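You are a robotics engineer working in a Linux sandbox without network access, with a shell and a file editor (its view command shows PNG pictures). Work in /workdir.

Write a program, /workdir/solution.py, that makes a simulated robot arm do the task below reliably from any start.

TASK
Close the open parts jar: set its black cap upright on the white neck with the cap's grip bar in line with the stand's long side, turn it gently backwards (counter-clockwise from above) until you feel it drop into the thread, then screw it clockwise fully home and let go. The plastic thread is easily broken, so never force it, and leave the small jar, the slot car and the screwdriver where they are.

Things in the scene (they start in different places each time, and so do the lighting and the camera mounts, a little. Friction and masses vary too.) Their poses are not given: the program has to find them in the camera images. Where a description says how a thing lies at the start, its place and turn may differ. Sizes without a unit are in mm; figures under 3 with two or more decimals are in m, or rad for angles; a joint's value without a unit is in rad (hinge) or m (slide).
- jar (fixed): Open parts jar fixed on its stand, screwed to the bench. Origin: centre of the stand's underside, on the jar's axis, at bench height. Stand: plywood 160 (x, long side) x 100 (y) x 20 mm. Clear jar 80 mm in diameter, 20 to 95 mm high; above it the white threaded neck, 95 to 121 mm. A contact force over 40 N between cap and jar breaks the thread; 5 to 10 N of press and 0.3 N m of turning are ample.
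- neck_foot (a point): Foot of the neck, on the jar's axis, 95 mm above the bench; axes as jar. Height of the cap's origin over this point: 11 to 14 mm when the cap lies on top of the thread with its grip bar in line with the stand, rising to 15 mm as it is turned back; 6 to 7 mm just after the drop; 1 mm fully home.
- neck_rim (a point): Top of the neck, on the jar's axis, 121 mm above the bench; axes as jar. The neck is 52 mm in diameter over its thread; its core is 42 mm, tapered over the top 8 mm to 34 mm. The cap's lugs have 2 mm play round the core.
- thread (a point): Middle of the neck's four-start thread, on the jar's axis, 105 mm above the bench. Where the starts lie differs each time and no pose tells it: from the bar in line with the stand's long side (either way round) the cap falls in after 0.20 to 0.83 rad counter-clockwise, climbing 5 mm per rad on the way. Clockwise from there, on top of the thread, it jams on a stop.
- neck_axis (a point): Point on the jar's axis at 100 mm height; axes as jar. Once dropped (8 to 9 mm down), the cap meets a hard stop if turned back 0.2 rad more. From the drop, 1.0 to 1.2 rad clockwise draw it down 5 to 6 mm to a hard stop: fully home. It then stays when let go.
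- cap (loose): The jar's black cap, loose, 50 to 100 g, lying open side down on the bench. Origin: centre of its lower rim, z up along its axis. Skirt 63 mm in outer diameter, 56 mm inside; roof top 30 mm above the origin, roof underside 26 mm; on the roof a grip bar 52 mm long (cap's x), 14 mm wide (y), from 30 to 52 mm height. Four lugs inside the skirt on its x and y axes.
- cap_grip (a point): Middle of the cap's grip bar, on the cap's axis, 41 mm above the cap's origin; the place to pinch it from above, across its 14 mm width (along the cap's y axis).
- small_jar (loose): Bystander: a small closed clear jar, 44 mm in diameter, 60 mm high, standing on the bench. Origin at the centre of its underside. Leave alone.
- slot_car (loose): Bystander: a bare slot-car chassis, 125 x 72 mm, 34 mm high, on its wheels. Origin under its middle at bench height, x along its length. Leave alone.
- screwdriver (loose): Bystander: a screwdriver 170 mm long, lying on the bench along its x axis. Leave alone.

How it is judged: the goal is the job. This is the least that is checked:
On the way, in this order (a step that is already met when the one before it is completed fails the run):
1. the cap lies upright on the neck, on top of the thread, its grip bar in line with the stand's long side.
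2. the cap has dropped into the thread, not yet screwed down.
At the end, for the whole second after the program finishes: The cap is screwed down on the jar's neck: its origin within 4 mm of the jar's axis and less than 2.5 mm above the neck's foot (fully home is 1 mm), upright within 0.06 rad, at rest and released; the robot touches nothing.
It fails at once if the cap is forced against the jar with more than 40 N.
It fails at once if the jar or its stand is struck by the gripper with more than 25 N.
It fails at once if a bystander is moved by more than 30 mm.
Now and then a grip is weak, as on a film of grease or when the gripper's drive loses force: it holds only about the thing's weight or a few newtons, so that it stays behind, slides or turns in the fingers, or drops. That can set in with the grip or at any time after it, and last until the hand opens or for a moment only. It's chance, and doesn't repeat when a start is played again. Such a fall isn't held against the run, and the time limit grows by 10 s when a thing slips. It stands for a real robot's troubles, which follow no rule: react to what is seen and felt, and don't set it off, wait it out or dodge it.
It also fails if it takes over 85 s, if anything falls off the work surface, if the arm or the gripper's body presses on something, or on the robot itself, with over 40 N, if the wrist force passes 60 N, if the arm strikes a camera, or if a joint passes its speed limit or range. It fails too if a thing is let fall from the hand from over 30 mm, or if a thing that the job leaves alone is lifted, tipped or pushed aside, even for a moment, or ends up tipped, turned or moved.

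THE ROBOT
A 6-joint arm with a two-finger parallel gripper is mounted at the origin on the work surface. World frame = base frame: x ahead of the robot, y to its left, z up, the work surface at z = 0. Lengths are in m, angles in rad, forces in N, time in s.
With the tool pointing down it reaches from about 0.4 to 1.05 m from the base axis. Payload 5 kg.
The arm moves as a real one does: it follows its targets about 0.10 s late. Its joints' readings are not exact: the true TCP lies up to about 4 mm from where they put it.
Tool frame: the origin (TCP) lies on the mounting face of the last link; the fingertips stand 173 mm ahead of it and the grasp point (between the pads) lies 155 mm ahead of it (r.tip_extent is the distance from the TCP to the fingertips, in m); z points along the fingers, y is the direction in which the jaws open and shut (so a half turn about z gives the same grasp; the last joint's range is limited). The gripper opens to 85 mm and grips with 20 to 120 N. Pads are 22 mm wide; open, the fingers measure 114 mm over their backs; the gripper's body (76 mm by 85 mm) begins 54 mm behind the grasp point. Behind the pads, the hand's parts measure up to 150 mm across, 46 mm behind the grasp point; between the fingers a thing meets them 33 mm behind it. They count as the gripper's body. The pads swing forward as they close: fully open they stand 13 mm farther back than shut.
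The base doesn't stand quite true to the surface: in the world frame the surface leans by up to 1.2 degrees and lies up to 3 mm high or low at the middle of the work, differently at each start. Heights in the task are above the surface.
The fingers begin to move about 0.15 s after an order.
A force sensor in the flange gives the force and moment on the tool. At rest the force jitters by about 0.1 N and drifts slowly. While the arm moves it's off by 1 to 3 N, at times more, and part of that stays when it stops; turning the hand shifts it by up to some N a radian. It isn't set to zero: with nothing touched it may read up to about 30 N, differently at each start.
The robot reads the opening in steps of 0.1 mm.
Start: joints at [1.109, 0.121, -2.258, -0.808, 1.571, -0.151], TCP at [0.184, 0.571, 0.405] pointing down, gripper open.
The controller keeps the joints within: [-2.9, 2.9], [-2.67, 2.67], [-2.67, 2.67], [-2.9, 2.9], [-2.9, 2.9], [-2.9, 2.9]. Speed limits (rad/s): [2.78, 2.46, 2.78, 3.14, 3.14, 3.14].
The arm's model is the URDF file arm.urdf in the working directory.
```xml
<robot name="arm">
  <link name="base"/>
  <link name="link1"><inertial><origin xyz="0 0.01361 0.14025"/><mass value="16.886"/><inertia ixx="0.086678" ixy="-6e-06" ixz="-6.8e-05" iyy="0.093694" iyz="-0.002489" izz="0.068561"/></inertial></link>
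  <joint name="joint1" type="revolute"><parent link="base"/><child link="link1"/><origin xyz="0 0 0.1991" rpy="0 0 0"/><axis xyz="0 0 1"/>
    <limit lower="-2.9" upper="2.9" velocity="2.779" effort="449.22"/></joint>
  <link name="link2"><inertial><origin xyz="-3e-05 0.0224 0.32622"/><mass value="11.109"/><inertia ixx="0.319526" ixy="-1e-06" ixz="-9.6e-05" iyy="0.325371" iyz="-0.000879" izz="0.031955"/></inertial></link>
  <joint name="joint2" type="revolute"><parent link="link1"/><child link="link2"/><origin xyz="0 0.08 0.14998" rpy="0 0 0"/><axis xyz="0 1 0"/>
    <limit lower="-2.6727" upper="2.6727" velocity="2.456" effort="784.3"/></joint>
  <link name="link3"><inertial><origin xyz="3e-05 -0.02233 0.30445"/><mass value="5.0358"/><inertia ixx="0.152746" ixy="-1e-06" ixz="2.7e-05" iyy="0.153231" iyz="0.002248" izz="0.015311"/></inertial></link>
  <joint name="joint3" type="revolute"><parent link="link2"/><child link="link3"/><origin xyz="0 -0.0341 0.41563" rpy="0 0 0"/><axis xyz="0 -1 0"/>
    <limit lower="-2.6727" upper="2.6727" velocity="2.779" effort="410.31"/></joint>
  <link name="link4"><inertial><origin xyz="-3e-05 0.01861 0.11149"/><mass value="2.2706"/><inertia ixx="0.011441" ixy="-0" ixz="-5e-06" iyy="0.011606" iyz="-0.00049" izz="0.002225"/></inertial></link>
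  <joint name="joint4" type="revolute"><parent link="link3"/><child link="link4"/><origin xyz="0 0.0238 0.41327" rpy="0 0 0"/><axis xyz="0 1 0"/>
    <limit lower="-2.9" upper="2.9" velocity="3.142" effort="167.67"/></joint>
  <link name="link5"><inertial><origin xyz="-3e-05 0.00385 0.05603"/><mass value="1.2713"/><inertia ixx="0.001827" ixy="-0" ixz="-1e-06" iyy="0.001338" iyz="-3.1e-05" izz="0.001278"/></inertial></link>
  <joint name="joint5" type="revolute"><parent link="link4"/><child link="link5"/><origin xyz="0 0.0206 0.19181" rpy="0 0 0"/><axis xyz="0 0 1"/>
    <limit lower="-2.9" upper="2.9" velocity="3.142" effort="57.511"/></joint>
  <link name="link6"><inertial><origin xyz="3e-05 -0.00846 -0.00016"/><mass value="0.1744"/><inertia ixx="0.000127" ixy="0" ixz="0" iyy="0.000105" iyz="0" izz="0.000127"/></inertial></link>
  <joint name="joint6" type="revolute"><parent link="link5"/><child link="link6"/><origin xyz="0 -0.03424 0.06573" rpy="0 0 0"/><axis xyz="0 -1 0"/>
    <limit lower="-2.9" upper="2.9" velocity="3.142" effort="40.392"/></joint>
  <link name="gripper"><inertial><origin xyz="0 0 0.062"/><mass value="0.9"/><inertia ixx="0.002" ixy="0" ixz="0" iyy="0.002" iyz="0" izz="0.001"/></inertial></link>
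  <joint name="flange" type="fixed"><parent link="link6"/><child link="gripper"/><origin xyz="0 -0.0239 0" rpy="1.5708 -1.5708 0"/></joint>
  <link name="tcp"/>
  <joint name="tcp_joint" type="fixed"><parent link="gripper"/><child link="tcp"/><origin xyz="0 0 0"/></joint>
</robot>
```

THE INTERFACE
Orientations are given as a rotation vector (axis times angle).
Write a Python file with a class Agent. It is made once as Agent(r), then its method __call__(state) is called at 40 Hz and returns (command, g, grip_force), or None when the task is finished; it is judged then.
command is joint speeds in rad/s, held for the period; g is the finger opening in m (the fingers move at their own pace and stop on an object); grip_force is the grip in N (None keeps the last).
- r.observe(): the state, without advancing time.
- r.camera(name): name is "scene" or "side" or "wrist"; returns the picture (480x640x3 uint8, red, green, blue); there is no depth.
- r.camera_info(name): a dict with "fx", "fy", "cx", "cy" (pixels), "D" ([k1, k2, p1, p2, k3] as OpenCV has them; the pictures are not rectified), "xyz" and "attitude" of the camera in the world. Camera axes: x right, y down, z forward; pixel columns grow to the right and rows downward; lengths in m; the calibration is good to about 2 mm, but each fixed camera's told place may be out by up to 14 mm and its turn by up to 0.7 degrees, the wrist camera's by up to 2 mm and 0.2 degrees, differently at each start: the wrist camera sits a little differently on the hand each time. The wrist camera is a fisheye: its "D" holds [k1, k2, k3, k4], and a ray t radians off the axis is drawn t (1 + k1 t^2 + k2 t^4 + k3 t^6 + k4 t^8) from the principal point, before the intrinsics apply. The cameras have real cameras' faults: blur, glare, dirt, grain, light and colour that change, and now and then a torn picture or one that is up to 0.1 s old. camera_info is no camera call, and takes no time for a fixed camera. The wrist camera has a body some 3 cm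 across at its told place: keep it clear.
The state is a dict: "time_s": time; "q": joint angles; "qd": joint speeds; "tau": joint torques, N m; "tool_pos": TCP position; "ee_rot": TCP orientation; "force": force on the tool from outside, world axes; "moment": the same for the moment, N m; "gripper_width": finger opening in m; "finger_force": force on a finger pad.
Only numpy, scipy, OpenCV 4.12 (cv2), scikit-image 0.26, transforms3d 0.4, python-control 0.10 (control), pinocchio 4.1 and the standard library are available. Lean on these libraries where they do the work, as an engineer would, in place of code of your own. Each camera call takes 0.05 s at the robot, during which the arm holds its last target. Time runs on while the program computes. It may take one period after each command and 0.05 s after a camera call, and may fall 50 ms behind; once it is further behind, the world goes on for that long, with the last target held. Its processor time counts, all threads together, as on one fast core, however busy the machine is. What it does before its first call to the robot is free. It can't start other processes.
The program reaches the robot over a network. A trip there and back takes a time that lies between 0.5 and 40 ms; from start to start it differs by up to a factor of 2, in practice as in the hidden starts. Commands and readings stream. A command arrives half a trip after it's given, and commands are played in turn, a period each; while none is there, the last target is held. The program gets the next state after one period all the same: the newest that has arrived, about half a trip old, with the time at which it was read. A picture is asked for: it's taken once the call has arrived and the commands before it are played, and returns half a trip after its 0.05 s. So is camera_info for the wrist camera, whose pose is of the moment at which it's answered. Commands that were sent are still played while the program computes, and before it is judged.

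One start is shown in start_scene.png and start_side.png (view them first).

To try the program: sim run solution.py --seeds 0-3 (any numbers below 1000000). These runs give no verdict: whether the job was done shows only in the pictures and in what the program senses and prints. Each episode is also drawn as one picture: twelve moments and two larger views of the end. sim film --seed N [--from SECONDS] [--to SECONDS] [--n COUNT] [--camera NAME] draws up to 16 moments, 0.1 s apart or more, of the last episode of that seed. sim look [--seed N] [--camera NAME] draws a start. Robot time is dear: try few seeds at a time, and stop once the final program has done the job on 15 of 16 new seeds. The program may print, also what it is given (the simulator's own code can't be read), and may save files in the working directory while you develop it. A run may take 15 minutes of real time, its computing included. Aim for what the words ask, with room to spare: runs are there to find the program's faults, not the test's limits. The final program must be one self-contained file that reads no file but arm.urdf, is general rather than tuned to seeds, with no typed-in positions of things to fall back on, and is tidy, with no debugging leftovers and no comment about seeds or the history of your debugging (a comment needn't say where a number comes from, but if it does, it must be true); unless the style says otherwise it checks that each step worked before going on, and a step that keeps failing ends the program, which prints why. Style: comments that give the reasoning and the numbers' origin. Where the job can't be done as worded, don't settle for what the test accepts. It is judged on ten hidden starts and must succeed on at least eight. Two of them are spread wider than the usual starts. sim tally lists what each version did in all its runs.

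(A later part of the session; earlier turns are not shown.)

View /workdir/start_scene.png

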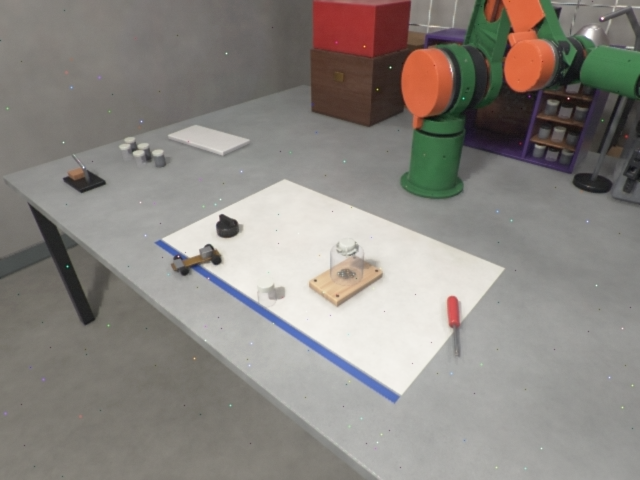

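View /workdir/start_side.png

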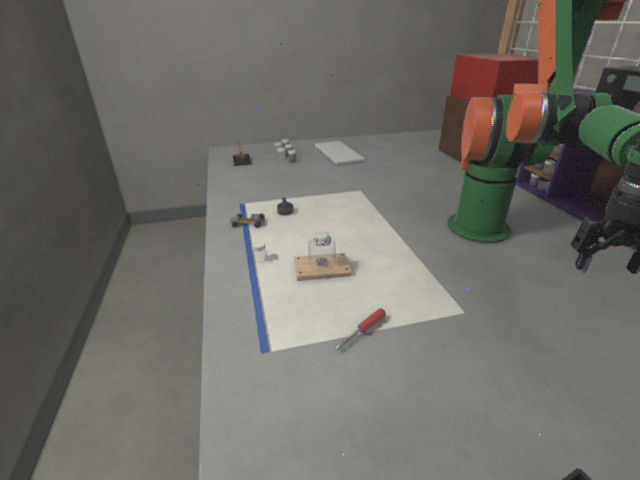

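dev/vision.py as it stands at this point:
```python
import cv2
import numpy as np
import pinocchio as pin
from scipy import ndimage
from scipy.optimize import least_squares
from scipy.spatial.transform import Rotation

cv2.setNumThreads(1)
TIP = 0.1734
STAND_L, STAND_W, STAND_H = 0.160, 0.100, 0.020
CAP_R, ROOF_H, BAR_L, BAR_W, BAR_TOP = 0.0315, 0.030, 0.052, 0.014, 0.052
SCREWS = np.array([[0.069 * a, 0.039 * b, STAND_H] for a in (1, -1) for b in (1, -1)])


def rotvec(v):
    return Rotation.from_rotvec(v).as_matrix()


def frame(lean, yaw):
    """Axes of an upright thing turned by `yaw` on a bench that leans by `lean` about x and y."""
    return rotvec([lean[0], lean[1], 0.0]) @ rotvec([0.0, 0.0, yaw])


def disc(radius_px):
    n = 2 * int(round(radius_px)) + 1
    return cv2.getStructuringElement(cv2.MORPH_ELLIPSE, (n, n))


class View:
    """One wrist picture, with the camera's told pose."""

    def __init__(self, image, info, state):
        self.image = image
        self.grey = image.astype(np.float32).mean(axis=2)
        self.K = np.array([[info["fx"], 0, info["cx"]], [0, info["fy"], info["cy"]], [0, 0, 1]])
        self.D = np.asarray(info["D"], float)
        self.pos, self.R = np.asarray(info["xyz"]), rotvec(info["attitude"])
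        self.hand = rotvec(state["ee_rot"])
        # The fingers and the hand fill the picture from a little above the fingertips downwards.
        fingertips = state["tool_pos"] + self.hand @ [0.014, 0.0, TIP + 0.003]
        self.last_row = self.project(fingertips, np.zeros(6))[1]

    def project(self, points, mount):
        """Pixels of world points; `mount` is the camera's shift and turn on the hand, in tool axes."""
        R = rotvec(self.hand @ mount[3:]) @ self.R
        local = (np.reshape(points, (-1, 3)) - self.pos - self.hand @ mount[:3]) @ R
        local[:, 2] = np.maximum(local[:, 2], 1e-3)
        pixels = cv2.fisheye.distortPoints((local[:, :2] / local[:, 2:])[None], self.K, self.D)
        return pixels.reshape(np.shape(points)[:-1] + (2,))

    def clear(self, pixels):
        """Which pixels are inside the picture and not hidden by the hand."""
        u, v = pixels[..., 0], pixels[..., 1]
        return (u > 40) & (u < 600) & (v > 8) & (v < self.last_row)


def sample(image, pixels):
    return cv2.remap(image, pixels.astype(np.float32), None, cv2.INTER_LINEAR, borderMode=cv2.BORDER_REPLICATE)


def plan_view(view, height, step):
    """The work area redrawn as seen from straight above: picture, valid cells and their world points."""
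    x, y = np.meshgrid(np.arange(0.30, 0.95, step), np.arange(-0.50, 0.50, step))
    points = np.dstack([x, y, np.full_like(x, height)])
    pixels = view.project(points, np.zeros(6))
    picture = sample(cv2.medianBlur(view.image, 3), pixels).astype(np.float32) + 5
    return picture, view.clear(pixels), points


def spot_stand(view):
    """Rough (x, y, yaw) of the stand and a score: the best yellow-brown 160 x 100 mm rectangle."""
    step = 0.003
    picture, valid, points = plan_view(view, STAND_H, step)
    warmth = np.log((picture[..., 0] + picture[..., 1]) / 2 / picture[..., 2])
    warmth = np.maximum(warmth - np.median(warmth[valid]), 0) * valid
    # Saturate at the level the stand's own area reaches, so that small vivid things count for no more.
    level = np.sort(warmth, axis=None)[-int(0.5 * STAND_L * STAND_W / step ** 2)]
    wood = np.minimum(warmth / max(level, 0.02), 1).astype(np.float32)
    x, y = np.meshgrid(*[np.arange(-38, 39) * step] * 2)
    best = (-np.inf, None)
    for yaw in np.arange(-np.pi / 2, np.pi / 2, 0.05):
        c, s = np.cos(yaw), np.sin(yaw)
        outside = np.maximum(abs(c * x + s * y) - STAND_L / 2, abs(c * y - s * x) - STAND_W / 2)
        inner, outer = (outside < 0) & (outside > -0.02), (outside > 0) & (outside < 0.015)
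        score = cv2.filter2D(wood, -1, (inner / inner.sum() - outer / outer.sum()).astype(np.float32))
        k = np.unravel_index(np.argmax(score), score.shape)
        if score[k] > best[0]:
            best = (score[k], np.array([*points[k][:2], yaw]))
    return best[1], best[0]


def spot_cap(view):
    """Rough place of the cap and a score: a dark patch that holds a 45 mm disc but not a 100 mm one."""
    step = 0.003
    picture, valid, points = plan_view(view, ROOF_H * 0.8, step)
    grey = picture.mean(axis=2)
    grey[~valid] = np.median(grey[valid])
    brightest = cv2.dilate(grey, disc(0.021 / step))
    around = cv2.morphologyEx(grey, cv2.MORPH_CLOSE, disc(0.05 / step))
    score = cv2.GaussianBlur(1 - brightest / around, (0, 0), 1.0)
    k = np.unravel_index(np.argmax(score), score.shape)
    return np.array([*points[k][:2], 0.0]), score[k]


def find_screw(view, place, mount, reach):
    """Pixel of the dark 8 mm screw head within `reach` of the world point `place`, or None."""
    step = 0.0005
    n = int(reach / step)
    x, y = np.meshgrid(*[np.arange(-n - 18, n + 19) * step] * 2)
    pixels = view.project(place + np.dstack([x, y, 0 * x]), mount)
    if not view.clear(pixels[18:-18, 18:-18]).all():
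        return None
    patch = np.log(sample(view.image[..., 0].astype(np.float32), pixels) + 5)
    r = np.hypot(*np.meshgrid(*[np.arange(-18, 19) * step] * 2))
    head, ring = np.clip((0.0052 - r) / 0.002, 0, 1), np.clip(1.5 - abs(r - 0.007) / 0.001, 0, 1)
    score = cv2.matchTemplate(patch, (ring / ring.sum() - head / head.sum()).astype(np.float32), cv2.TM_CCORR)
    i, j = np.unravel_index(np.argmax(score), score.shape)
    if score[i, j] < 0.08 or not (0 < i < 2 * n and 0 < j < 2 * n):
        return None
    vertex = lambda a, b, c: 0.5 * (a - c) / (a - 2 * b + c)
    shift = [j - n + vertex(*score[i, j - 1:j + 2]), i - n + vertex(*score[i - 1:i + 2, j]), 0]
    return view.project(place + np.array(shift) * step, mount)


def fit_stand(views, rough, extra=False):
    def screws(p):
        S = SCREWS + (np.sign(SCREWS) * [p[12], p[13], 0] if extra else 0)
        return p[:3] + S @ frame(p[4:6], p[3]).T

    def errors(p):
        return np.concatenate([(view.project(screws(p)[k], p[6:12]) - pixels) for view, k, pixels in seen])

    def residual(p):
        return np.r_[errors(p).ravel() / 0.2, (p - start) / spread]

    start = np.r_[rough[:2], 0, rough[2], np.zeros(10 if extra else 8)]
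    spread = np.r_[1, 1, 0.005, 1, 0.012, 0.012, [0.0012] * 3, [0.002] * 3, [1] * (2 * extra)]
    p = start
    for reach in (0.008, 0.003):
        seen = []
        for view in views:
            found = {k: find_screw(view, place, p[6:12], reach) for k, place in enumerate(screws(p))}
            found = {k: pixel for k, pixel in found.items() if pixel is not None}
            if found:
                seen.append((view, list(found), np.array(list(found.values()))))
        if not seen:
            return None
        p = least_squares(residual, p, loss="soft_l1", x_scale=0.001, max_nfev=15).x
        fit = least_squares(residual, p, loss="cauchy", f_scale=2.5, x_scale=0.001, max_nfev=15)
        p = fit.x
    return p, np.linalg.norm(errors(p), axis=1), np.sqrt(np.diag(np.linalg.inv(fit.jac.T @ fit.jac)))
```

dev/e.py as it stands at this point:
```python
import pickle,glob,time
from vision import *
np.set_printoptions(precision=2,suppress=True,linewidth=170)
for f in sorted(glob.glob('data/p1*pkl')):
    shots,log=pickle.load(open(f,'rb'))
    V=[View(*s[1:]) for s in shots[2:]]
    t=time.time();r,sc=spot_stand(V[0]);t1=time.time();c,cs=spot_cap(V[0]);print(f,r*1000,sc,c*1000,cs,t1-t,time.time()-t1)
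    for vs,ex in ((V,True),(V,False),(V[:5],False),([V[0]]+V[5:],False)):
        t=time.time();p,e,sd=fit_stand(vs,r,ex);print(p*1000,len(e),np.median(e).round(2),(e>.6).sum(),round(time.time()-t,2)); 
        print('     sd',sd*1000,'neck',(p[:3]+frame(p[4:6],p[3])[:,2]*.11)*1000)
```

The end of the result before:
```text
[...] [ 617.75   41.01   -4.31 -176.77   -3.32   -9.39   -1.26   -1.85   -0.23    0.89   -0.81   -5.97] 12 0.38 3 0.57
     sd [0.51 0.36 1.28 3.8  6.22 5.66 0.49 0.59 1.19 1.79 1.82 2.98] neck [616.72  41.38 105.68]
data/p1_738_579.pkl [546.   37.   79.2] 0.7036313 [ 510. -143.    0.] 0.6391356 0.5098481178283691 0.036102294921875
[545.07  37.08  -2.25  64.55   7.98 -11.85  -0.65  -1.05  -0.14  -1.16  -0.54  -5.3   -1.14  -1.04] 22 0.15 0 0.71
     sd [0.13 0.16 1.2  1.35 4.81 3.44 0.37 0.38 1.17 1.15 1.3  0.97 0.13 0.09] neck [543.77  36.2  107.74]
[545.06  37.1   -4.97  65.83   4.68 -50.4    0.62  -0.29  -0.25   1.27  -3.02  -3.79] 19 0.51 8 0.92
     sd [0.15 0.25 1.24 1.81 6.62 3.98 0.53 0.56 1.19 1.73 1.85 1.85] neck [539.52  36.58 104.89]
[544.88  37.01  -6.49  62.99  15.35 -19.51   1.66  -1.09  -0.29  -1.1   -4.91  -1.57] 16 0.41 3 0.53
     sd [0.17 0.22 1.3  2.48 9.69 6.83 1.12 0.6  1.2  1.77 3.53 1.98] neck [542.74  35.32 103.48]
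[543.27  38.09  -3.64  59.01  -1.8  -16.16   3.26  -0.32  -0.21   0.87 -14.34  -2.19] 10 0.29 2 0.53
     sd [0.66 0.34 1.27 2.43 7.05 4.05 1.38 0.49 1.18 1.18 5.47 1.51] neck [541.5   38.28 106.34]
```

```bash
cd /workdir; sed -i 's/0.069 \* a, 0.039 \* b/0.068 * a, 0.038 * b/; s/\[0.0012\] \* 3, \[0.002\] \* 3/[0.002] * 2, 0.001, [0.003] * 2, 0.008/' dev/vision.py; sed -i 's/((V,True),(V,False),(V\[:5\],False),(\[V\[0\]\]+V\[5:\],False))/((V,True),(V,False),(V[:5],False))/' dev/e.py;  for ch in 'view.image[..., 1].astype(np.float32)' ; do sed -i "s/view.image\[..., 0\].astype(np.float32), pixels) + 5/$ch, pixels) + 5/" dev/vision.py; python dev/e.py; done
```

```text
data/p1_456_501.pkl [ 528.   103.  -120.8] 0.5311883 [453. -92.   0.] 0.5296544 0.49875473976135254 0.042867422103881836
[526.14 104.9    5.58 -99.94   7.95  19.07  -1.21  -2.01   0.55  -2.67   0.38  -6.24  -0.4   -0.25] 27 0.15 0 0.67
     sd [0.11 0.14 1.08 1.22 4.36 3.06 0.38 0.38 1.04 1.26 1.28 0.71 0.08 0.08] neck [528.24 104.03 115.56]
[ 526.11  105.01    4.82 -100.7     2.81   17.74   -0.92   -2.73    0.7    -4.67   -0.54   -5.83] 27 0.24 0 0.55
     sd [0.12 0.15 1.12 1.36 4.2  3.37 0.4  0.43 1.08 1.4  1.34 0.77] neck [528.06 104.7  114.8 ]
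[ 526.41  104.77    4.13 -100.52    7.91   13.43   -0.71   -2.65    0.23   -4.58    0.23   -5.84] 17 0.12 0 0.44
     sd [0.14 0.19 1.03 2.39 7.02 5.53 0.73 0.75 0.99 2.37 2.37 2.04] neck [527.89 103.9  114.12]
data/p1_513_501.pkl [ 516.   115.  -320.8] 0.6502125 [513. -50.   0.] 0.6027924 0.5139050483703613 0.039621829986572266
[ 514.94  116.32    2.4  -333.83    0.75   15.34   -1.34   -1.52    0.13   -2.36    0.25   -6.63   -0.27   -0.14] 25 0.15 0 0.81
     sd [0.11 0.14 1.01 1.27 4.78 3.33 0.41 0.43 0.97 1.49 1.4  0.97 0.1  0.08] neck [516.63 116.24 112.38]
[ 514.89  116.38    1.88 -334.08   -1.84   12.77   -1.39   -1.7     0.25   -2.84    0.56   -6.39] 25 0.19 0 0.71
     sd [0.13 0.14 1.01 1.33 4.74 3.21 0.4  0.43 0.98 1.5  1.38 1.01] neck [516.3  116.59 111.87]
[ 515.07  116.16    1.08 -337.58   -2.83   13.75   -0.87   -2.32    0.1    -5.45   -0.02   -3.56] 17 0.11 0 0.42
     sd [0.13 0.18 1.02 2.38 7.21 5.26 0.73 0.75 0.97 2.39 2.37 2.13] neck [516.58 116.47 111.07]
data/p1_615_651.pkl [ 618.    37.  -170.8] 0.69631416 [ 606. -131.    0.] 0.6402095 0.4212191104888916 0.026027441024780273
[ 617.23   38.73   -0.93 -170.73   18.27    3.72   -2.81   -2.3    -0.03   -2.23    1.57   -8.94   -0.19   -0.11] 23 0.13 1 0.48
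     sd [0.12 0.16 1.02 1.29 5.82 3.95 0.39 0.46 0.98 1.57 1.39 0.93 0.11 0.08] neck [617.64  36.72 109.05]
[ 617.21   38.76   -1.27 -170.93   14.62    0.88   -2.81   -2.49   -0.05   -2.73    1.66   -8.64] 23 0.17 1 0.48
     sd [0.13 0.16 1.01 1.34 5.59 3.6  0.4  0.47 0.98 1.59 1.41 0.93] neck [617.3   37.15 108.72]
[ 617.19   38.56   -1.92 -174.43   10.09    5.94   -1.71   -1.65   -0.07   -0.64   -1.04   -5.14] 16 0.09 0 0.28
     sd [0.13 0.2  1.04 2.07 8.15 5.28 0.63 0.75 0.98 2.25 2.01 1.91] neck [617.84  37.45 108.07]
data/p1_738_579.pkl [546.   37.   79.2] 0.7036313 [ 510. -143.    0.] 0.6391356 0.34097719192504883 0.027889490127563477
[545.    37.12  -2.31  62.86   7.12  -9.73  -0.61  -1.15  -0.09  -1.23  -0.66  -4.32  -0.13  -0.1 ] 22 0.14 0 0.45
     sd [0.13 0.16 1.01 1.33 4.78 3.31 0.41 0.42 0.98 1.26 1.48 0.95 0.13 0.09] neck [543.93  36.34 107.69]
[544.95  37.09  -2.45  62.95   6.43 -11.4   -0.43  -1.14  -0.09  -1.21  -1.16  -4.57] 22 0.16 0 0.38
     sd [0.12 0.16 1.01 1.34 4.7  2.65 0.4  0.43 0.98 1.27 1.45 0.94] neck [543.69  36.38 107.54]
[544.9   37.12  -2.82  62.52  12.29 -10.02  -0.2   -1.24  -0.1   -1.84  -1.78  -4.08] 16 0.12 0 0.29
     sd [0.13 0.2  1.06 2.56 7.98 5.25 0.69 0.72 0.99 2.14 2.17 2.52] neck [543.8   35.77 107.17]
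```

```bash
cd /workdir; cat >> dev/vision.py <<'EOF'


# The cap as two convex solids, each given by points on its edges.
_around = np.linspace(0, 2 * np.pi, 36, endpoint=False)
SKIRT = np.array([[CAP_R * np.cos(a), CAP_R * np.sin(a), z] for z in (0, ROOF_H) for a in _around])
BAR = np.array([[a * BAR_L / 2, b * BAR_W / 2, z] for a in (1, -1) for b in (1, -1) for z in (0.02, BAR_TOP)])
RAYS = np.array([[np.cos(a), np.sin(a)] for a in np.linspace(0, 2 * np.pi, 96, endpoint=False)])


def cap_outline(view, mount, origin, R, centre):
    """How far, in pixels, the cap's outline lies from the pixel `centre` along each of RAYS."""
    pixels = view.project(origin + np.vstack([SKIRT, BAR]) @ R.T, mount) - centre
    reach = []
    for solid in (pixels[:len(SKIRT)], pixels[len(SKIRT):]):
        hull = solid[cv2.convexHull(solid.astype(np.float32), returnPoints=False)[:, 0]]
        normals = (np.roll(hull, -1, axis=0) - hull) @ [[0, -1], [1, 0]]
        offsets, closing = (normals * hull).sum(axis=1), RAYS @ normals.T
        crossing = offsets / np.where(abs(closing) < 1e-9, 1e-9, closing)
        leave = np.where(closing > 0, crossing, np.inf).min(axis=1)
        enter = np.where(closing < 0, crossing, -np.inf).max(axis=1)
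        reach.append(np.where(leave > enter, leave, 0))
    return np.maximum(*reach)


def dark_edge(view, centre, near, far):
    """Along each ray, the distance between `near` and `far` of the step from black cap to what is behind it."""
    radii = np.arange(0, far.max() + 4, 0.25)
    pixels = centre + RAYS[:, None] * radii[None, :, None]
    profile = np.sqrt(sample(view.grey, pixels))
    slope = ndimage.gaussian_filter1d(profile, 3, axis=1, order=1)
    lasting = np.roll(ndimage.uniform_filter1d(profile, 12, axis=1), -8, axis=1) - np.roll(profile, 6, axis=1)
    strength = np.maximum(slope, 0) * np.maximum(lasting, 0)
    strength[(radii < near[:, None]) | (radii > far[:, None])] = 0
    edge = radii[np.argmax(strength, axis=1)]
    return edge, view.clear(centre + RAYS * far[:, None]) & (strength.max(axis=1) > 0)


def fit_cap(views, mount, lean, rough):
    def errors(p):
        R = frame(lean, p[3])
        return np.concatenate([(cap_outline(view, mount, p[:3], R, centre) + p[4] - edge)[good]
                               for view, centre, edge, good in seen])

    def misfit(yaw):
        return np.log1p(errors(np.r_[p[:3], yaw, p[4]]) ** 2).sum()

    def residual(p):
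        return np.r_[errors(p), (p[2] - rough[2]) / 0.001, p[4]]

    p = np.r_[rough, 0.0, 0.0]
    for slack in (0.010, 0.004):
        seen = []
        for view in views:
            middle = p[:3] + [0, 0, ROOF_H]
            centre = view.project(middle, mount)
            margin = slack * view.K[0, 0] / np.linalg.norm(middle - view.pos)
            outlines = [cap_outline(view, mount, p[:3], frame(lean, yaw), centre) for yaw in np.arange(8) * np.pi / 8]
            edge, good = dark_edge(view, centre, np.min(outlines, 0) - margin, np.max(outlines, 0) + margin)
            seen.append((view, centre, edge, good))
        if sum(good.sum() for *_, good in seen) < len(RAYS):
            return None
        p = least_squares(residual, p, loss="soft_l1", f_scale=0.5, x_scale=[1e-3] * 3 + [0.01, 1], max_nfev=5).x
        costs=[misfit(y) for y in np.arange(30) * np.pi / 30]
        p[3] = np.argmin(costs)*np.pi/30
        p = least_squares(residual, p, loss="cauchy", f_scale=0.6, x_scale=[1e-3] * 3 + [0.1, 1], max_nfev=8).x
    return p, errors(p), seen, np.array(costs)
EOF
cat > dev/e2.py <<'EOF'
import pickle,glob,time
from vision import *
np.set_printoptions(precision=2,suppress=True,linewidth=170)
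def draw(seen,mount,o,R):
    out=[]
    for view,centre,edge,good in seen:
        S=4;a=np.round(centre).astype(int)-45
        im=cv2.warpAffine(view.image,np.array([[S,0,-a[0]*S],[0,S,-a[1]*S]],float),(360,360),flags=cv2.INTER_CUBIC)
        m=centre+RAYS*cap_outline(view,mount,o,R,centre)[:,None]
        cv2.polylines(im,[np.round((m-a)*S).astype('i4')],True,(0,255,0),1)
        for e in (centre+RAYS*edge[:,None])[good]: cv2.circle(im,tuple(np.round((e-a)*S).astype(int).tolist()),1,(255,0,0),-1)
        out.append(im[...,::-1])
    return np.hstack(out)
if __name__=='__main__':
  rows=[]
  for f in sorted(glob.glob('data/p1*pkl')):
    shots,log=pickle.load(open(f,'rb'))
    V=[View(*s[1:]) for s in shots[2:]]
    r,sc=spot_stand(V[0]);c,cs=spot_cap(V[0]);p,e,sd=fit_stand(V,r)
    n=frame(p[4:6],0)[:,2]; c[2]=p[2]-n[:2]@(c[:2]-p[:2])/n[2];print('rough',c*1000)
    for vs in ([0,1],[0,2],[4,5],[0,1,2,4,5]):
        t=time.time();k,e,seen,costs=fit_cap([V[i] for i in vs],p[6:12],p[4:6],c);print(vs,k[:3]*1000,k[3:],len(e),np.mean(abs(e)<1).round(2),round(time.time()-t,2),costs.min().round(),np.median(costs).round())
    rows.append(draw(seen,p[6:12],k[:3],frame(p[4:6],k[3])))
  cv2.imwrite('pics/t0.png',np.vstack(rows))
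EOF
python dev/e2.py
```

View /workdir/pics/t0.png

```text
rough [453.   -92.     5.56]
[0, 1] [451.83 -90.15   5.18] [ 1.27 -0.44] 171 0.94 0.21 26.0 80.0
[0, 2] [451.77 -90.23   5.97] [ 1.28 -0.43] 120 0.93 0.24 15.0 30.0
[4, 5] [450.99 -90.64   5.35] [ 1.25 -0.48] 155 0.82 0.27 48.0 95.0
[0, 1, 2, 4, 5] [451.55 -90.34   5.33] [ 1.27 -0.45] 373 0.89 0.6 89.0 192.0
rough [513.   -50.     2.21]
[0, 1] [510.21 -49.36   1.97] [ 2.91 -0.35] 192 0.85 0.21 48.0 63.0
[0, 2] [510.07 -49.62   1.87] [ 2.89 -0.42] 192 0.88 0.21 38.0 76.0
[4, 5] [509.78 -50.02   0.82] [ 2.96 -0.35] 163 0.83 0.32 43.0 75.0
[0, 1, 2, 4, 5] [509.97 -49.74   1.3 ] [ 2.92 -0.39] 451 0.86 0.68 106.0 189.0
rough [ 606.   -131.     -3.74]
[0, 1] [ 605.67 -129.86   -6.23] [ 2.82 -0.26] 192 0.97 0.34 19.0 50.0
[0, 2] [ 605.72 -129.15   -4.25] [ 2.87 -0.37] 147 0.98 0.35 18.0 36.0
[4, 5] [ 605.71 -129.44   -5.54] [ 2.83 -0.34] 186 0.92 0.32 31.0 73.0
[0, 1, 2, 4, 5] [ 605.77 -129.54   -5.31] [ 2.83 -0.34] 429 0.96 0.69 59.0 146.0
rough [ 510.   -143.     -4.01]
[0, 1] [ 510.06 -143.     -6.89] [ 0.64 -0.24] 192 0.98 0.37 17.0 69.0
[0, 2] [ 510.64 -141.64   -3.82] [ 0.6  -0.38] 129 0.98 0.36 11.0 28.0
[4, 5] [ 510.5  -141.44   -4.08] [ 0.63 -0.5 ] 96 0.97 0.32 9.0 54.0
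[0, 1, 2, 4, 5] [ 510.36 -142.45   -5.34] [ 0.64 -0.38] 322 0.98 0.78 30.0 125.0
```

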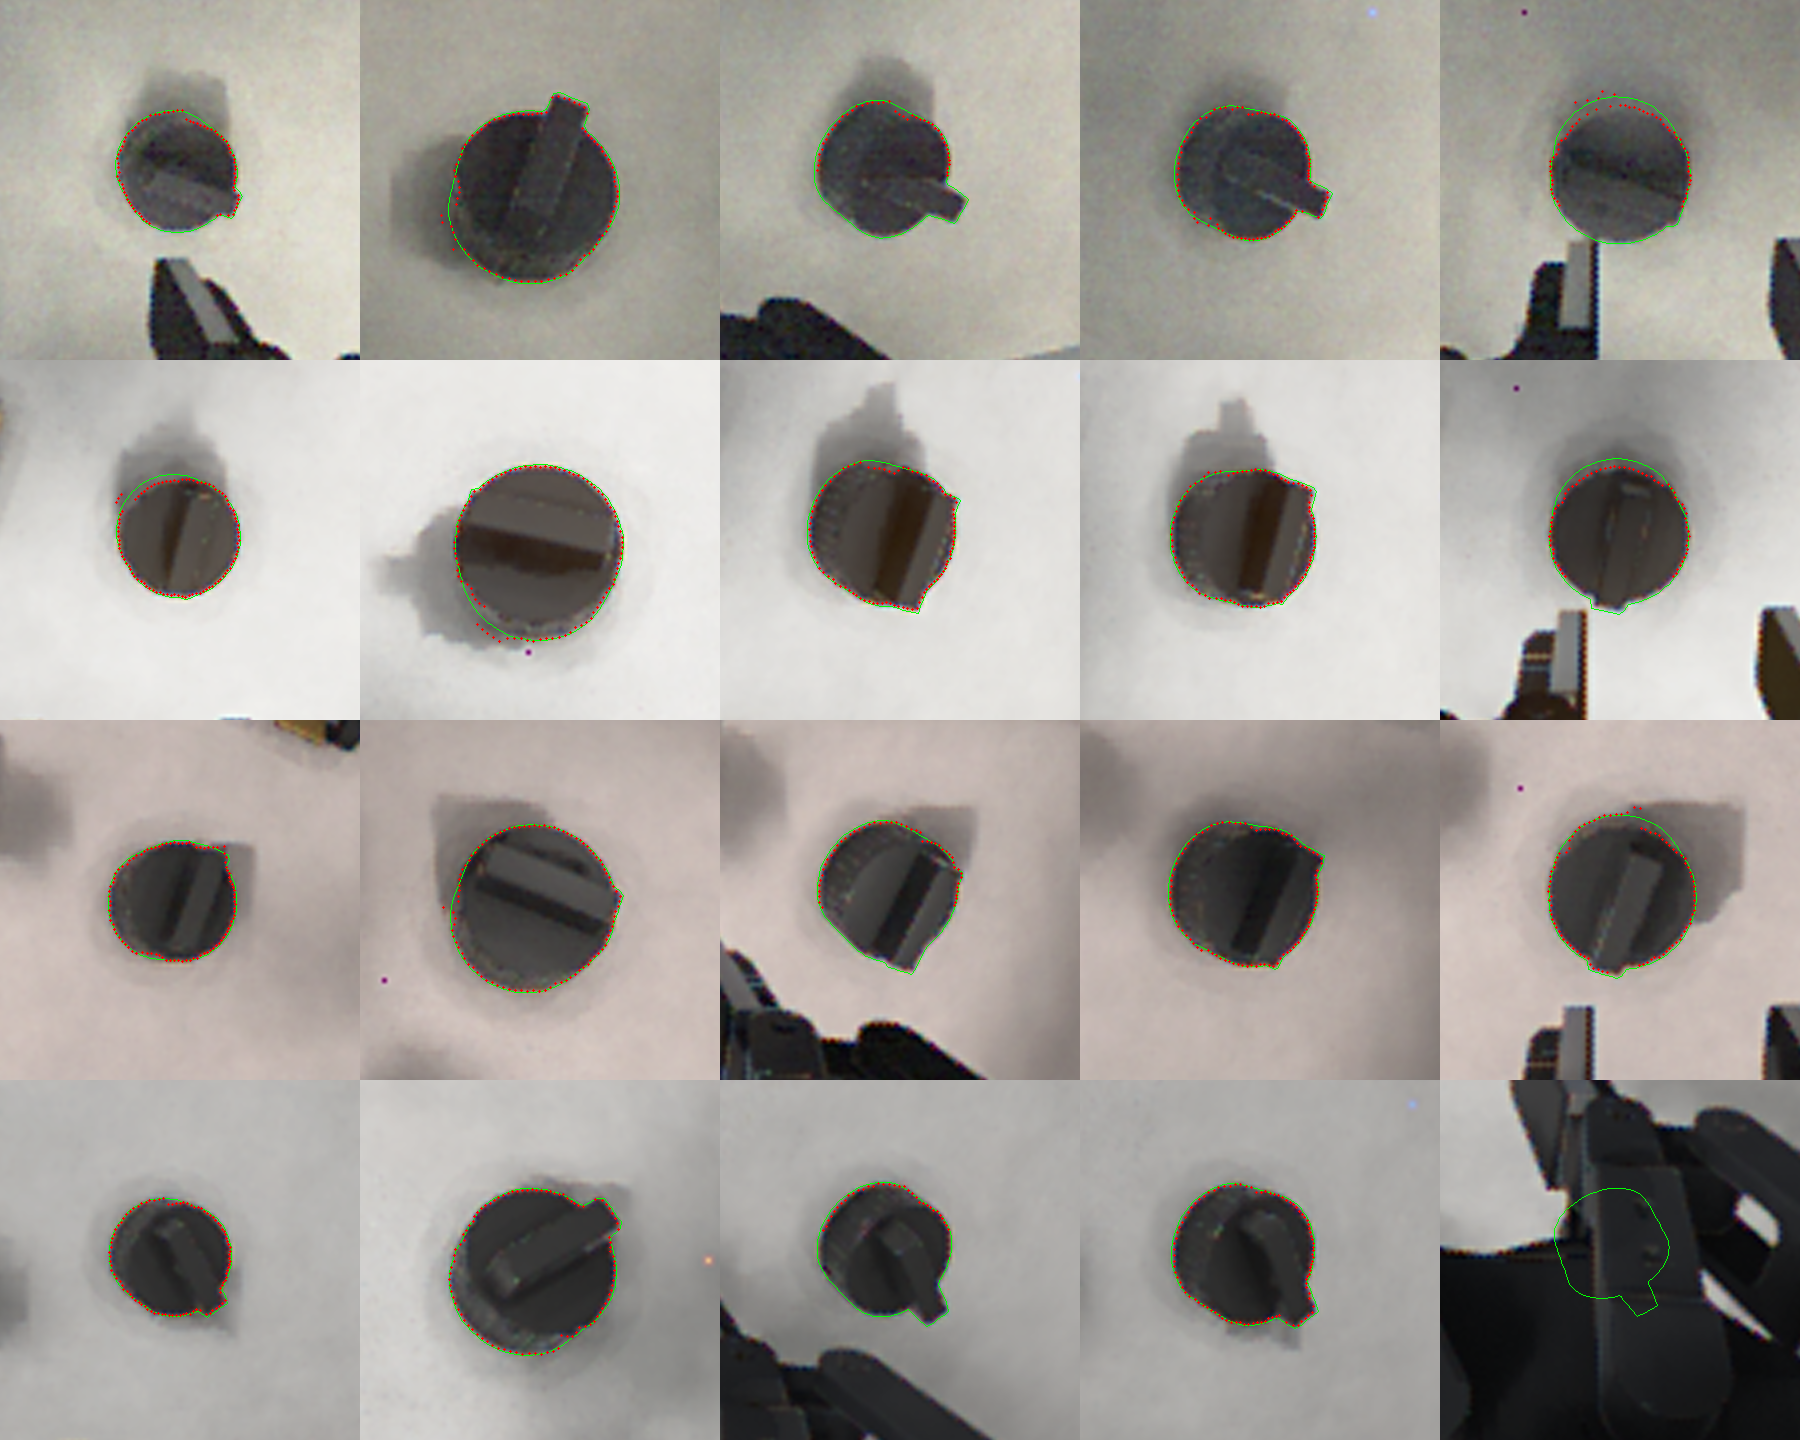

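```bash
cd /workdir; cat > solution.py <<'EOF'
"""Close the parts jar: pick the cap, set it on the neck, turn back until it drops in, screw it home."""
from collections import deque

import cv2
import numpy as np
import pinocchio as pin
from scipy import ndimage
from scipy.optimize import least_squares
from scipy.spatial.transform import Rotation

cv2.setNumThreads(1)

DT = 0.025
TIP = 0.1734
STAND_L, STAND_W, STAND_H = 0.160, 0.100, 0.020
NECK_FOOT, NECK_RIM = 0.095, 0.121
CAP_R, ROOF_H, BAR_L, BAR_W, BAR_TOP = 0.0315, 0.030, 0.052, 0.014, 0.052
PITCH = 0.005
SCREWS = np.array([[0.068 * a, 0.038 * b, STAND_H] for a in (1, -1) for b in (1, -1)])
ELBOW_LIMIT = -2.66
SAFE_Z = 0.155
OPEN, GRIP = 0.028, 40.0
PRESS = 5.0


class Failure(Exception):
    """A step did not work."""


class Slip(Exception):
    """The cap is no longer firmly in the fingers."""


#VISION


class Agent:
    def __init__(self, r):
        self.r = r
        self.model = pin.buildModelFromUrdf("arm.urdf")
        self.data = self.model.createData()
        self.tcp = self.model.getFrameId("tcp")
        self.opening = OPEN
        self.lean = np.zeros(2)
        self.readings = deque(maxlen=12)
        self.free_readings = []
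        self.zero = None
        self.bias = np.zeros(6)
        self.holding = False
        self.plan = self.run()

    def __call__(self, state):
        self.state = state
        hand = rotvec(state["ee_rot"])
        self.tip = state["tool_pos"] + hand[:, 2] * TIP
        basis, raw = np.r_[1.0, hand[:2, 0]], np.r_[state["force"], state["moment"]]
        if self.zero is None:
            self.free_readings.append(np.r_[basis, raw])
        else:
            self.readings.append(raw - basis @ self.zero)
        return next(self.plan, None)

    def say(self, text):
        print(f"{self.state['time_s']:5.1f} s  {text}")

    # ---- force

    def wrench(self, n=3):
        return np.mean(list(self.readings)[-n:], axis=0) - self.bias

    def calibrate(self):
        data = np.array(self.free_readings)
        self.zero = np.linalg.lstsq(data[:, :3], data[:, 3:], rcond=None)[0]
        self.readings.append(np.zeros(6))

    def tare(self):
        yield from self.wait(0.55)
        self.bias = np.mean(self.readings, axis=0)

    # ---- motion

    def solve(self, tip, q):
        R = frame(self.lean, self.yaw) * [1, -1, -1]
        goal = pin.SE3(R, tip - R[:, 2] * TIP)
        for _ in range(3):
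            J = pin.computeFrameJacobian(self.model, self.data, q, self.tcp, pin.LOCAL)
            pin.framesForwardKinematics(self.model, self.data, q)
            q = q + np.linalg.solve(J, pin.log6(self.data.oMf[self.tcp].actInv(goal)).vector)
        return q

    def step(self):
        tip = self.target.copy()
        q = self.solve(tip, self.q)
        for _ in range(8):
            if q[2] >= ELBOW_LIMIT - 1e-4:
                break
            tip[:2] *= 1 + 0.42 * (ELBOW_LIMIT - q[2]) / np.hypot(*tip[:2])
            q = self.solve(tip, q)
        speed = (q - self.q) / DT
        speed /= max(1.0, abs(speed).max() / 2.1)
        self.q = self.q + speed * DT
        yield speed, self.opening, GRIP
        if self.holding and self.state["gripper_width"] < BAR_W - 0.004:
            raise Slip("the cap has left the fingers")

    def wait(self, seconds):
        for _ in range(round(seconds / DT)):
            yield from self.step()

    def move(self, tip, yaw=None, lean=None, speed=0.3, limit=None):
        def polar(p, yaw, lean):
            return np.r_[np.hypot(p[0], p[1]), np.arctan2(p[1], p[0]), p[2], yaw, lean]

        a = polar(self.target, self.yaw, self.lean)
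        b = polar(tip, self.yaw if yaw is None else yaw, self.lean if lean is None else lean)
        way = np.linalg.norm(tip - self.target)
        wrist_turn = abs((b[1] - a[1]) - (b[3] - a[3]))
        seconds = max(way / speed, np.sqrt(way / speed * 0.9), wrist_turn / 1.05, 0.3)
        for u in np.linspace(0, 1, int(seconds / DT) + 1)[1:]:
            c = a + (b - a) * u ** 3 * (10 - 15 * u + 6 * u * u)
            self.target = np.array([c[0] * np.cos(c[1]), c[0] * np.sin(c[1]), c[2]])
            self.yaw, self.lean = c[3], c[4:]
            yield from self.step()
            if limit and np.linalg.norm(self.wrench()[:3]) > limit:
                raise Failure("the hand met something unexpected")

    def look(self, tip, yaw):
        yield from self.move(np.asarray(tip, float), yaw)
        yield from self.wait(0.35)
        return View(self.r.camera("wrist"), self.r.camera_info("wrist"), self.r.observe())

    # ---- steps

    def survey(self):
        return (yield from self.look([0.46, 0.0, 0.26], 0.0))

    def look_at_cap(self, rough):
        bearing = np.arctan2(rough[1], rough[0])
        views = []
        first = np.sign(self.target[1] - rough[1]) or 1
        for side in (first, -first):
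            tip = np.r_[rough[:2], SAFE_Z] + frame((0, 0), bearing) @ [-0.04, 0.17 * side, 0]
            views.append((yield from self.look(tip, bearing)))
        return views

    def locate(self):
        view = yield from self.survey()
        stand, stand_score = spot_stand(view)
        cap, cap_score = spot_cap(view)
        self.say(f"rough {stand.round(3)} {stand_score:.2f} {cap.round(3)} {cap_score:.2f}")
        stand[2] = nearest_half_turn(stand[2], np.arctan2(stand[1], stand[0]))
        views = [view]
        for turn in (1.3, 0.0, -1.3):
            yaw = stand[2] + turn
            views.append((yield from self.look(np.r_[stand[:2], SAFE_Z] - frame((0, 0), yaw)[:, 0] * 0.04, yaw)))
        views += yield from self.look_at_cap(cap)
        self.calibrate()
        p, e, sd = fit_stand(views, stand)
        self.say(f"stand {(p*1000).round(1)} {len(e)} {np.median(e):.2f} {(e>.6).sum()} {(sd[:6]*1000).round(1)}")
        self.base, self.stand_yaw, self.bench_lean, self.mount = p[:3], p[3], p[4:6], p[6:]
        self.up = frame(self.bench_lean, 0)[:, 2]
        cap[2] = self.base[2] - self.up[:2] @ (cap[:2] - self.base[:2]) / self.up[2]
        k, e, seen, costs = fit_cap(views[2:], self.mount, self.bench_lean, cap)
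        self.say(f"cap {(k*1000).round(1)} {len(e)} {np.mean(abs(e)<1):.2f} {costs.min():.0f} {np.median(costs):.0f}")
        return k[:3], k[3]

    def height(self):
        """Height of the cap's origin over the neck's foot, with the fingertips on the roof."""
        return (self.tip - self.base) @ self.up - NECK_FOOT - ROOF_H - self.gap

    def pick(self, origin, yaw):
        yaw = nearest_half_turn(yaw, np.arctan2(origin[1], origin[0]))
        yield from self.move(origin + self.up * SAFE_Z, yaw, self.bench_lean)
        yield from self.move(origin + self.up * (BAR_TOP + 0.008), speed=0.15)
        yield from self.tare()
        yield from self.move(origin + self.up * (ROOF_H + 0.006), speed=0.04, limit=8)
        yield from self.tare()
        while self.wrench(2)[2] < 2.5:
            self.target = self.target - self.up * 0.006 * DT
            yield from self.step()
        self.say(f"roof {(self.tip-origin)@self.up:.4f} {(self.target-origin)@self.up:.4f}")
        touched = self.tip
        yield from self.wait(0.4)
        self.target = self.target + self.up * ((touched - self.target) @ self.up + 0.001)
        yield from self.wait(0.3)
        self.opening = 0.0
        yield from self.wait(0.9)
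        self.say(f"grip {self.state['gripper_width']} {self.state['finger_force']} {self.wrench().round(2)}")
        self.gap = (self.tip - origin) @ self.up - ROOF_H
        self.holding = True
        yield from self.move(origin + self.up * (NECK_RIM + ROOF_H + 0.02), speed=0.12)

    def comply(self, turn, press, sink=0.006, follow=PITCH):
        w = self.wrench()
        side = w[:3] - self.up * (w[:3] @ self.up)
        size = np.linalg.norm(side)
        rise = np.clip(0.0003 * (w[:3] @ self.up - press), -sink, 0.01) + follow * turn
        slide = side / max(size, 1e-6) * min(0.0005 * max(size - 2.0, 0), 0.004)
        self.target = self.target + (self.up * rise + slide) * DT
        self.yaw += turn * DT
        yield from self.step()

    def place(self):
        above = self.base + self.up * (NECK_RIM + ROOF_H + self.gap)
        yield from self.move(above + self.up * 0.02, self.stand_yaw, speed=0.15)
        v = yield from self.look(above + self.up * 0.006, self.stand_yaw)
        yield from self.tare()
        while self.wrench(2)[2] < 2.0:
            yield from self.comply(0, 20, 0.005)
        for _ in range(40):
            yield from self.comply(0, PRESS)
        self.say(f"on top {self.height():.4f} {self.wrench().round(2)}")

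    def turn_back(self):
        top = self.height()
        while self.yaw - self.stand_yaw < 1.0:
            if self.wrench()[2] < 1.5:
                t = 0
                while self.wrench(2)[2] < 2.5:
                    yield from self.comply(0, 20, 0.005)
                self.say(f"sank {self.yaw - self.stand_yaw:.2f} {self.height():.4f} {top:.4f}")
                if self.height() < top - 0.004:
                    return
            if self.wrench()[5] < -0.25:
                raise Failure("stop")
            top = max(top, self.height())
            yield from self.comply(0.15, PRESS)
        raise Failure("no drop")

    def screw(self):
        start = self.yaw
        for _ in range(20):
            yield from self.comply(0, PRESS)
        while self.wrench(2)[5] < 0.2 and start - self.yaw < 1.5:
            yield from self.comply(-0.2 if start - self.yaw < 0.85 else -0.08, PRESS)
        self.say(f"home {start - self.yaw:.2f} {self.height():.4f} {self.wrench().round(2)}")
        for _ in range(20):
            yield from self.comply(0, PRESS)
        self.holding = False
        self.opening = 0.04
        yield from self.wait(0.7)
        yield from self.move(self.target + self.up * 0.05, speed=0.08)
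        yield from self.look(self.target - frame((0,0),self.yaw)[:,0]*0.15, self.yaw)

    def run(self):
        self.q, self.target = self.state["q"].copy(), self.tip.copy()
        self.yaw = self.q[0] - self.q[5]
        try:
            origin, yaw = yield from self.locate()
            yield from self.pick(origin, yaw)
            yield from self.place()
            yield from self.turn_back()
            yield from self.screw()
        except (Failure, Slip) as why:
            self.say(f"stopped: {why}")
EOF
python - <<'EOF'
v=open('dev/vision.py').read(); v=v[v.index('def rotvec'):]
v+='''

def nearest_half_turn(yaw, reference):
    return reference + (yaw - reference + np.pi / 2) % np.pi - np.pi / 2
'''
s=open('solution.py').read().replace('#VISION',v.rstrip()); open('solution.py','w').write(s)
EOF
cat > dev/tail.py <<'EOF'


import pickle, time
_Base = Agent
_shots = []
_vi = View.__init__
def _init(self, *a):
    _shots.append(a); _vi(self, *a)
View.__init__ = _init
class Agent(_Base):
    def __init__(self, r):
        super().__init__(r); self.log = []; self.name = 'data/run_%d.pkl' % time.time(); _shots.clear()
    def save(self):
        pickle.dump((_shots, self.log, {k: v for k, v in self.__dict__.items() if isinstance(v, (np.ndarray, float))}), open(self.name, 'wb'))
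    def __call__(self, state):
        out = super().__call__(state)
        self.log.append(dict(state, tip=self.tip, target=self.target.copy(), yaw=self.yaw, w=self.wrench(1) if self.readings else np.zeros(6)))
        if out is None: self.save(); print(self.name)
        elif len(self.log) % 400 == 0: self.save()
        return out
EOF
cat > dev/go.sh <<'EOF'
cd /workdir; cat solution.py dev/tail.py $2 > dev/logged.py; sim run dev/logged.py --seeds $1
EOF
cat > dev/pl.py <<'EOF'
import pickle,sys,glob,numpy as np,matplotlib.pyplot as plt
f=sys.argv[1]; f=sorted(glob.glob('data/run_*'))[int(f)] if len(f)<4 else f
shots,log,A=pickle.load(open(f,'rb'))
t=np.array([l['time_s'] for l in log]);k=(t>float(sys.argv[2]))&(t<float(sys.argv[3]));t=t[k]
g=lambda n:np.array([l[n] for l in log])[k]
fig,ax=plt.subplots(7,1,figsize=(17,15),sharex=True)
ax[0].plot(t,g('w')[:,:3]);ax[1].plot(t,g('w')[:,3:]);
ax[2].plot(t,g('tip')[:,2]*1e3,t,g('target')[:,2]*1e3)
ax[3].plot(t,(g('tip')-g('tip')[len(t)//2])[:,:2].clip(-.005,.005)*1e3,t,(g('target')-g('tip')[len(t)//2])[:,:2].clip(-.005,.005)*1e3)
q=g('q');ax[4].plot(t,g('yaw')-A['stand_yaw'],t,q[:,0]-q[:,5]-A['stand_yaw']);ax[5].plot(t,g('gripper_width')*1e3);ax[6].plot(t,g('finger_force'))
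for a,n in zip(ax,['F','M','z','xy','yaw','width','ff']):a.grid();a.set_ylabel(n)
plt.tight_layout();plt.savefig(sys.argv[4] if len(sys.argv)>4 else 'pics/t0.png',dpi=95)
EOF
bash dev/go.sh 3-3
```

```text
seed 3: ran (26.87 s, 0.34 s of it while the program computed)
  peaks (forces smoothed over 0.04 s; joint_speed as a share of its limit): {'wrist_N': 28.15, 'joint_speed': 0.63}
  printed:
      2.4 s  rough [0.546 0.037 0.029] 0.72 [ 0.507 -0.143  0.   ] 0.64
     10.7 s  stand [ 5.449e+02  3.710e+01 -3.200e+00  6.490e+01 -8.000e-01 -1.160e+01
     -1.300e+00 -3.600e+00 -1.000e-01 -9.400e+00  1.700e+00 -6.300e+00] 23 0.17 0 [0.1 0.2 1.  1.4 5.5 4.1]
     10.7 s  cap [ 510.7 -142.8   -4.4  635.7 -394. ] 384 0.96 48 190
     15.8 s  roof 0.0279 0.0270
     17.4 s  grip 0.013802 7.310716509819031 [ 0.03 -0.26  1.84  0.06  0.01 -0.01]
     25.1 s  on top 0.0174 [ 0.06  0.09  0.93  0.01 -0.01  0.  ]
     25.4 s  sank 0.00 0.0174 0.0174
     25.6 s  stopped: stop
    data/run_1799217342.pkl
seed 3 drawn, picture: /workdir/pics/film_7_3.png
1 run
```

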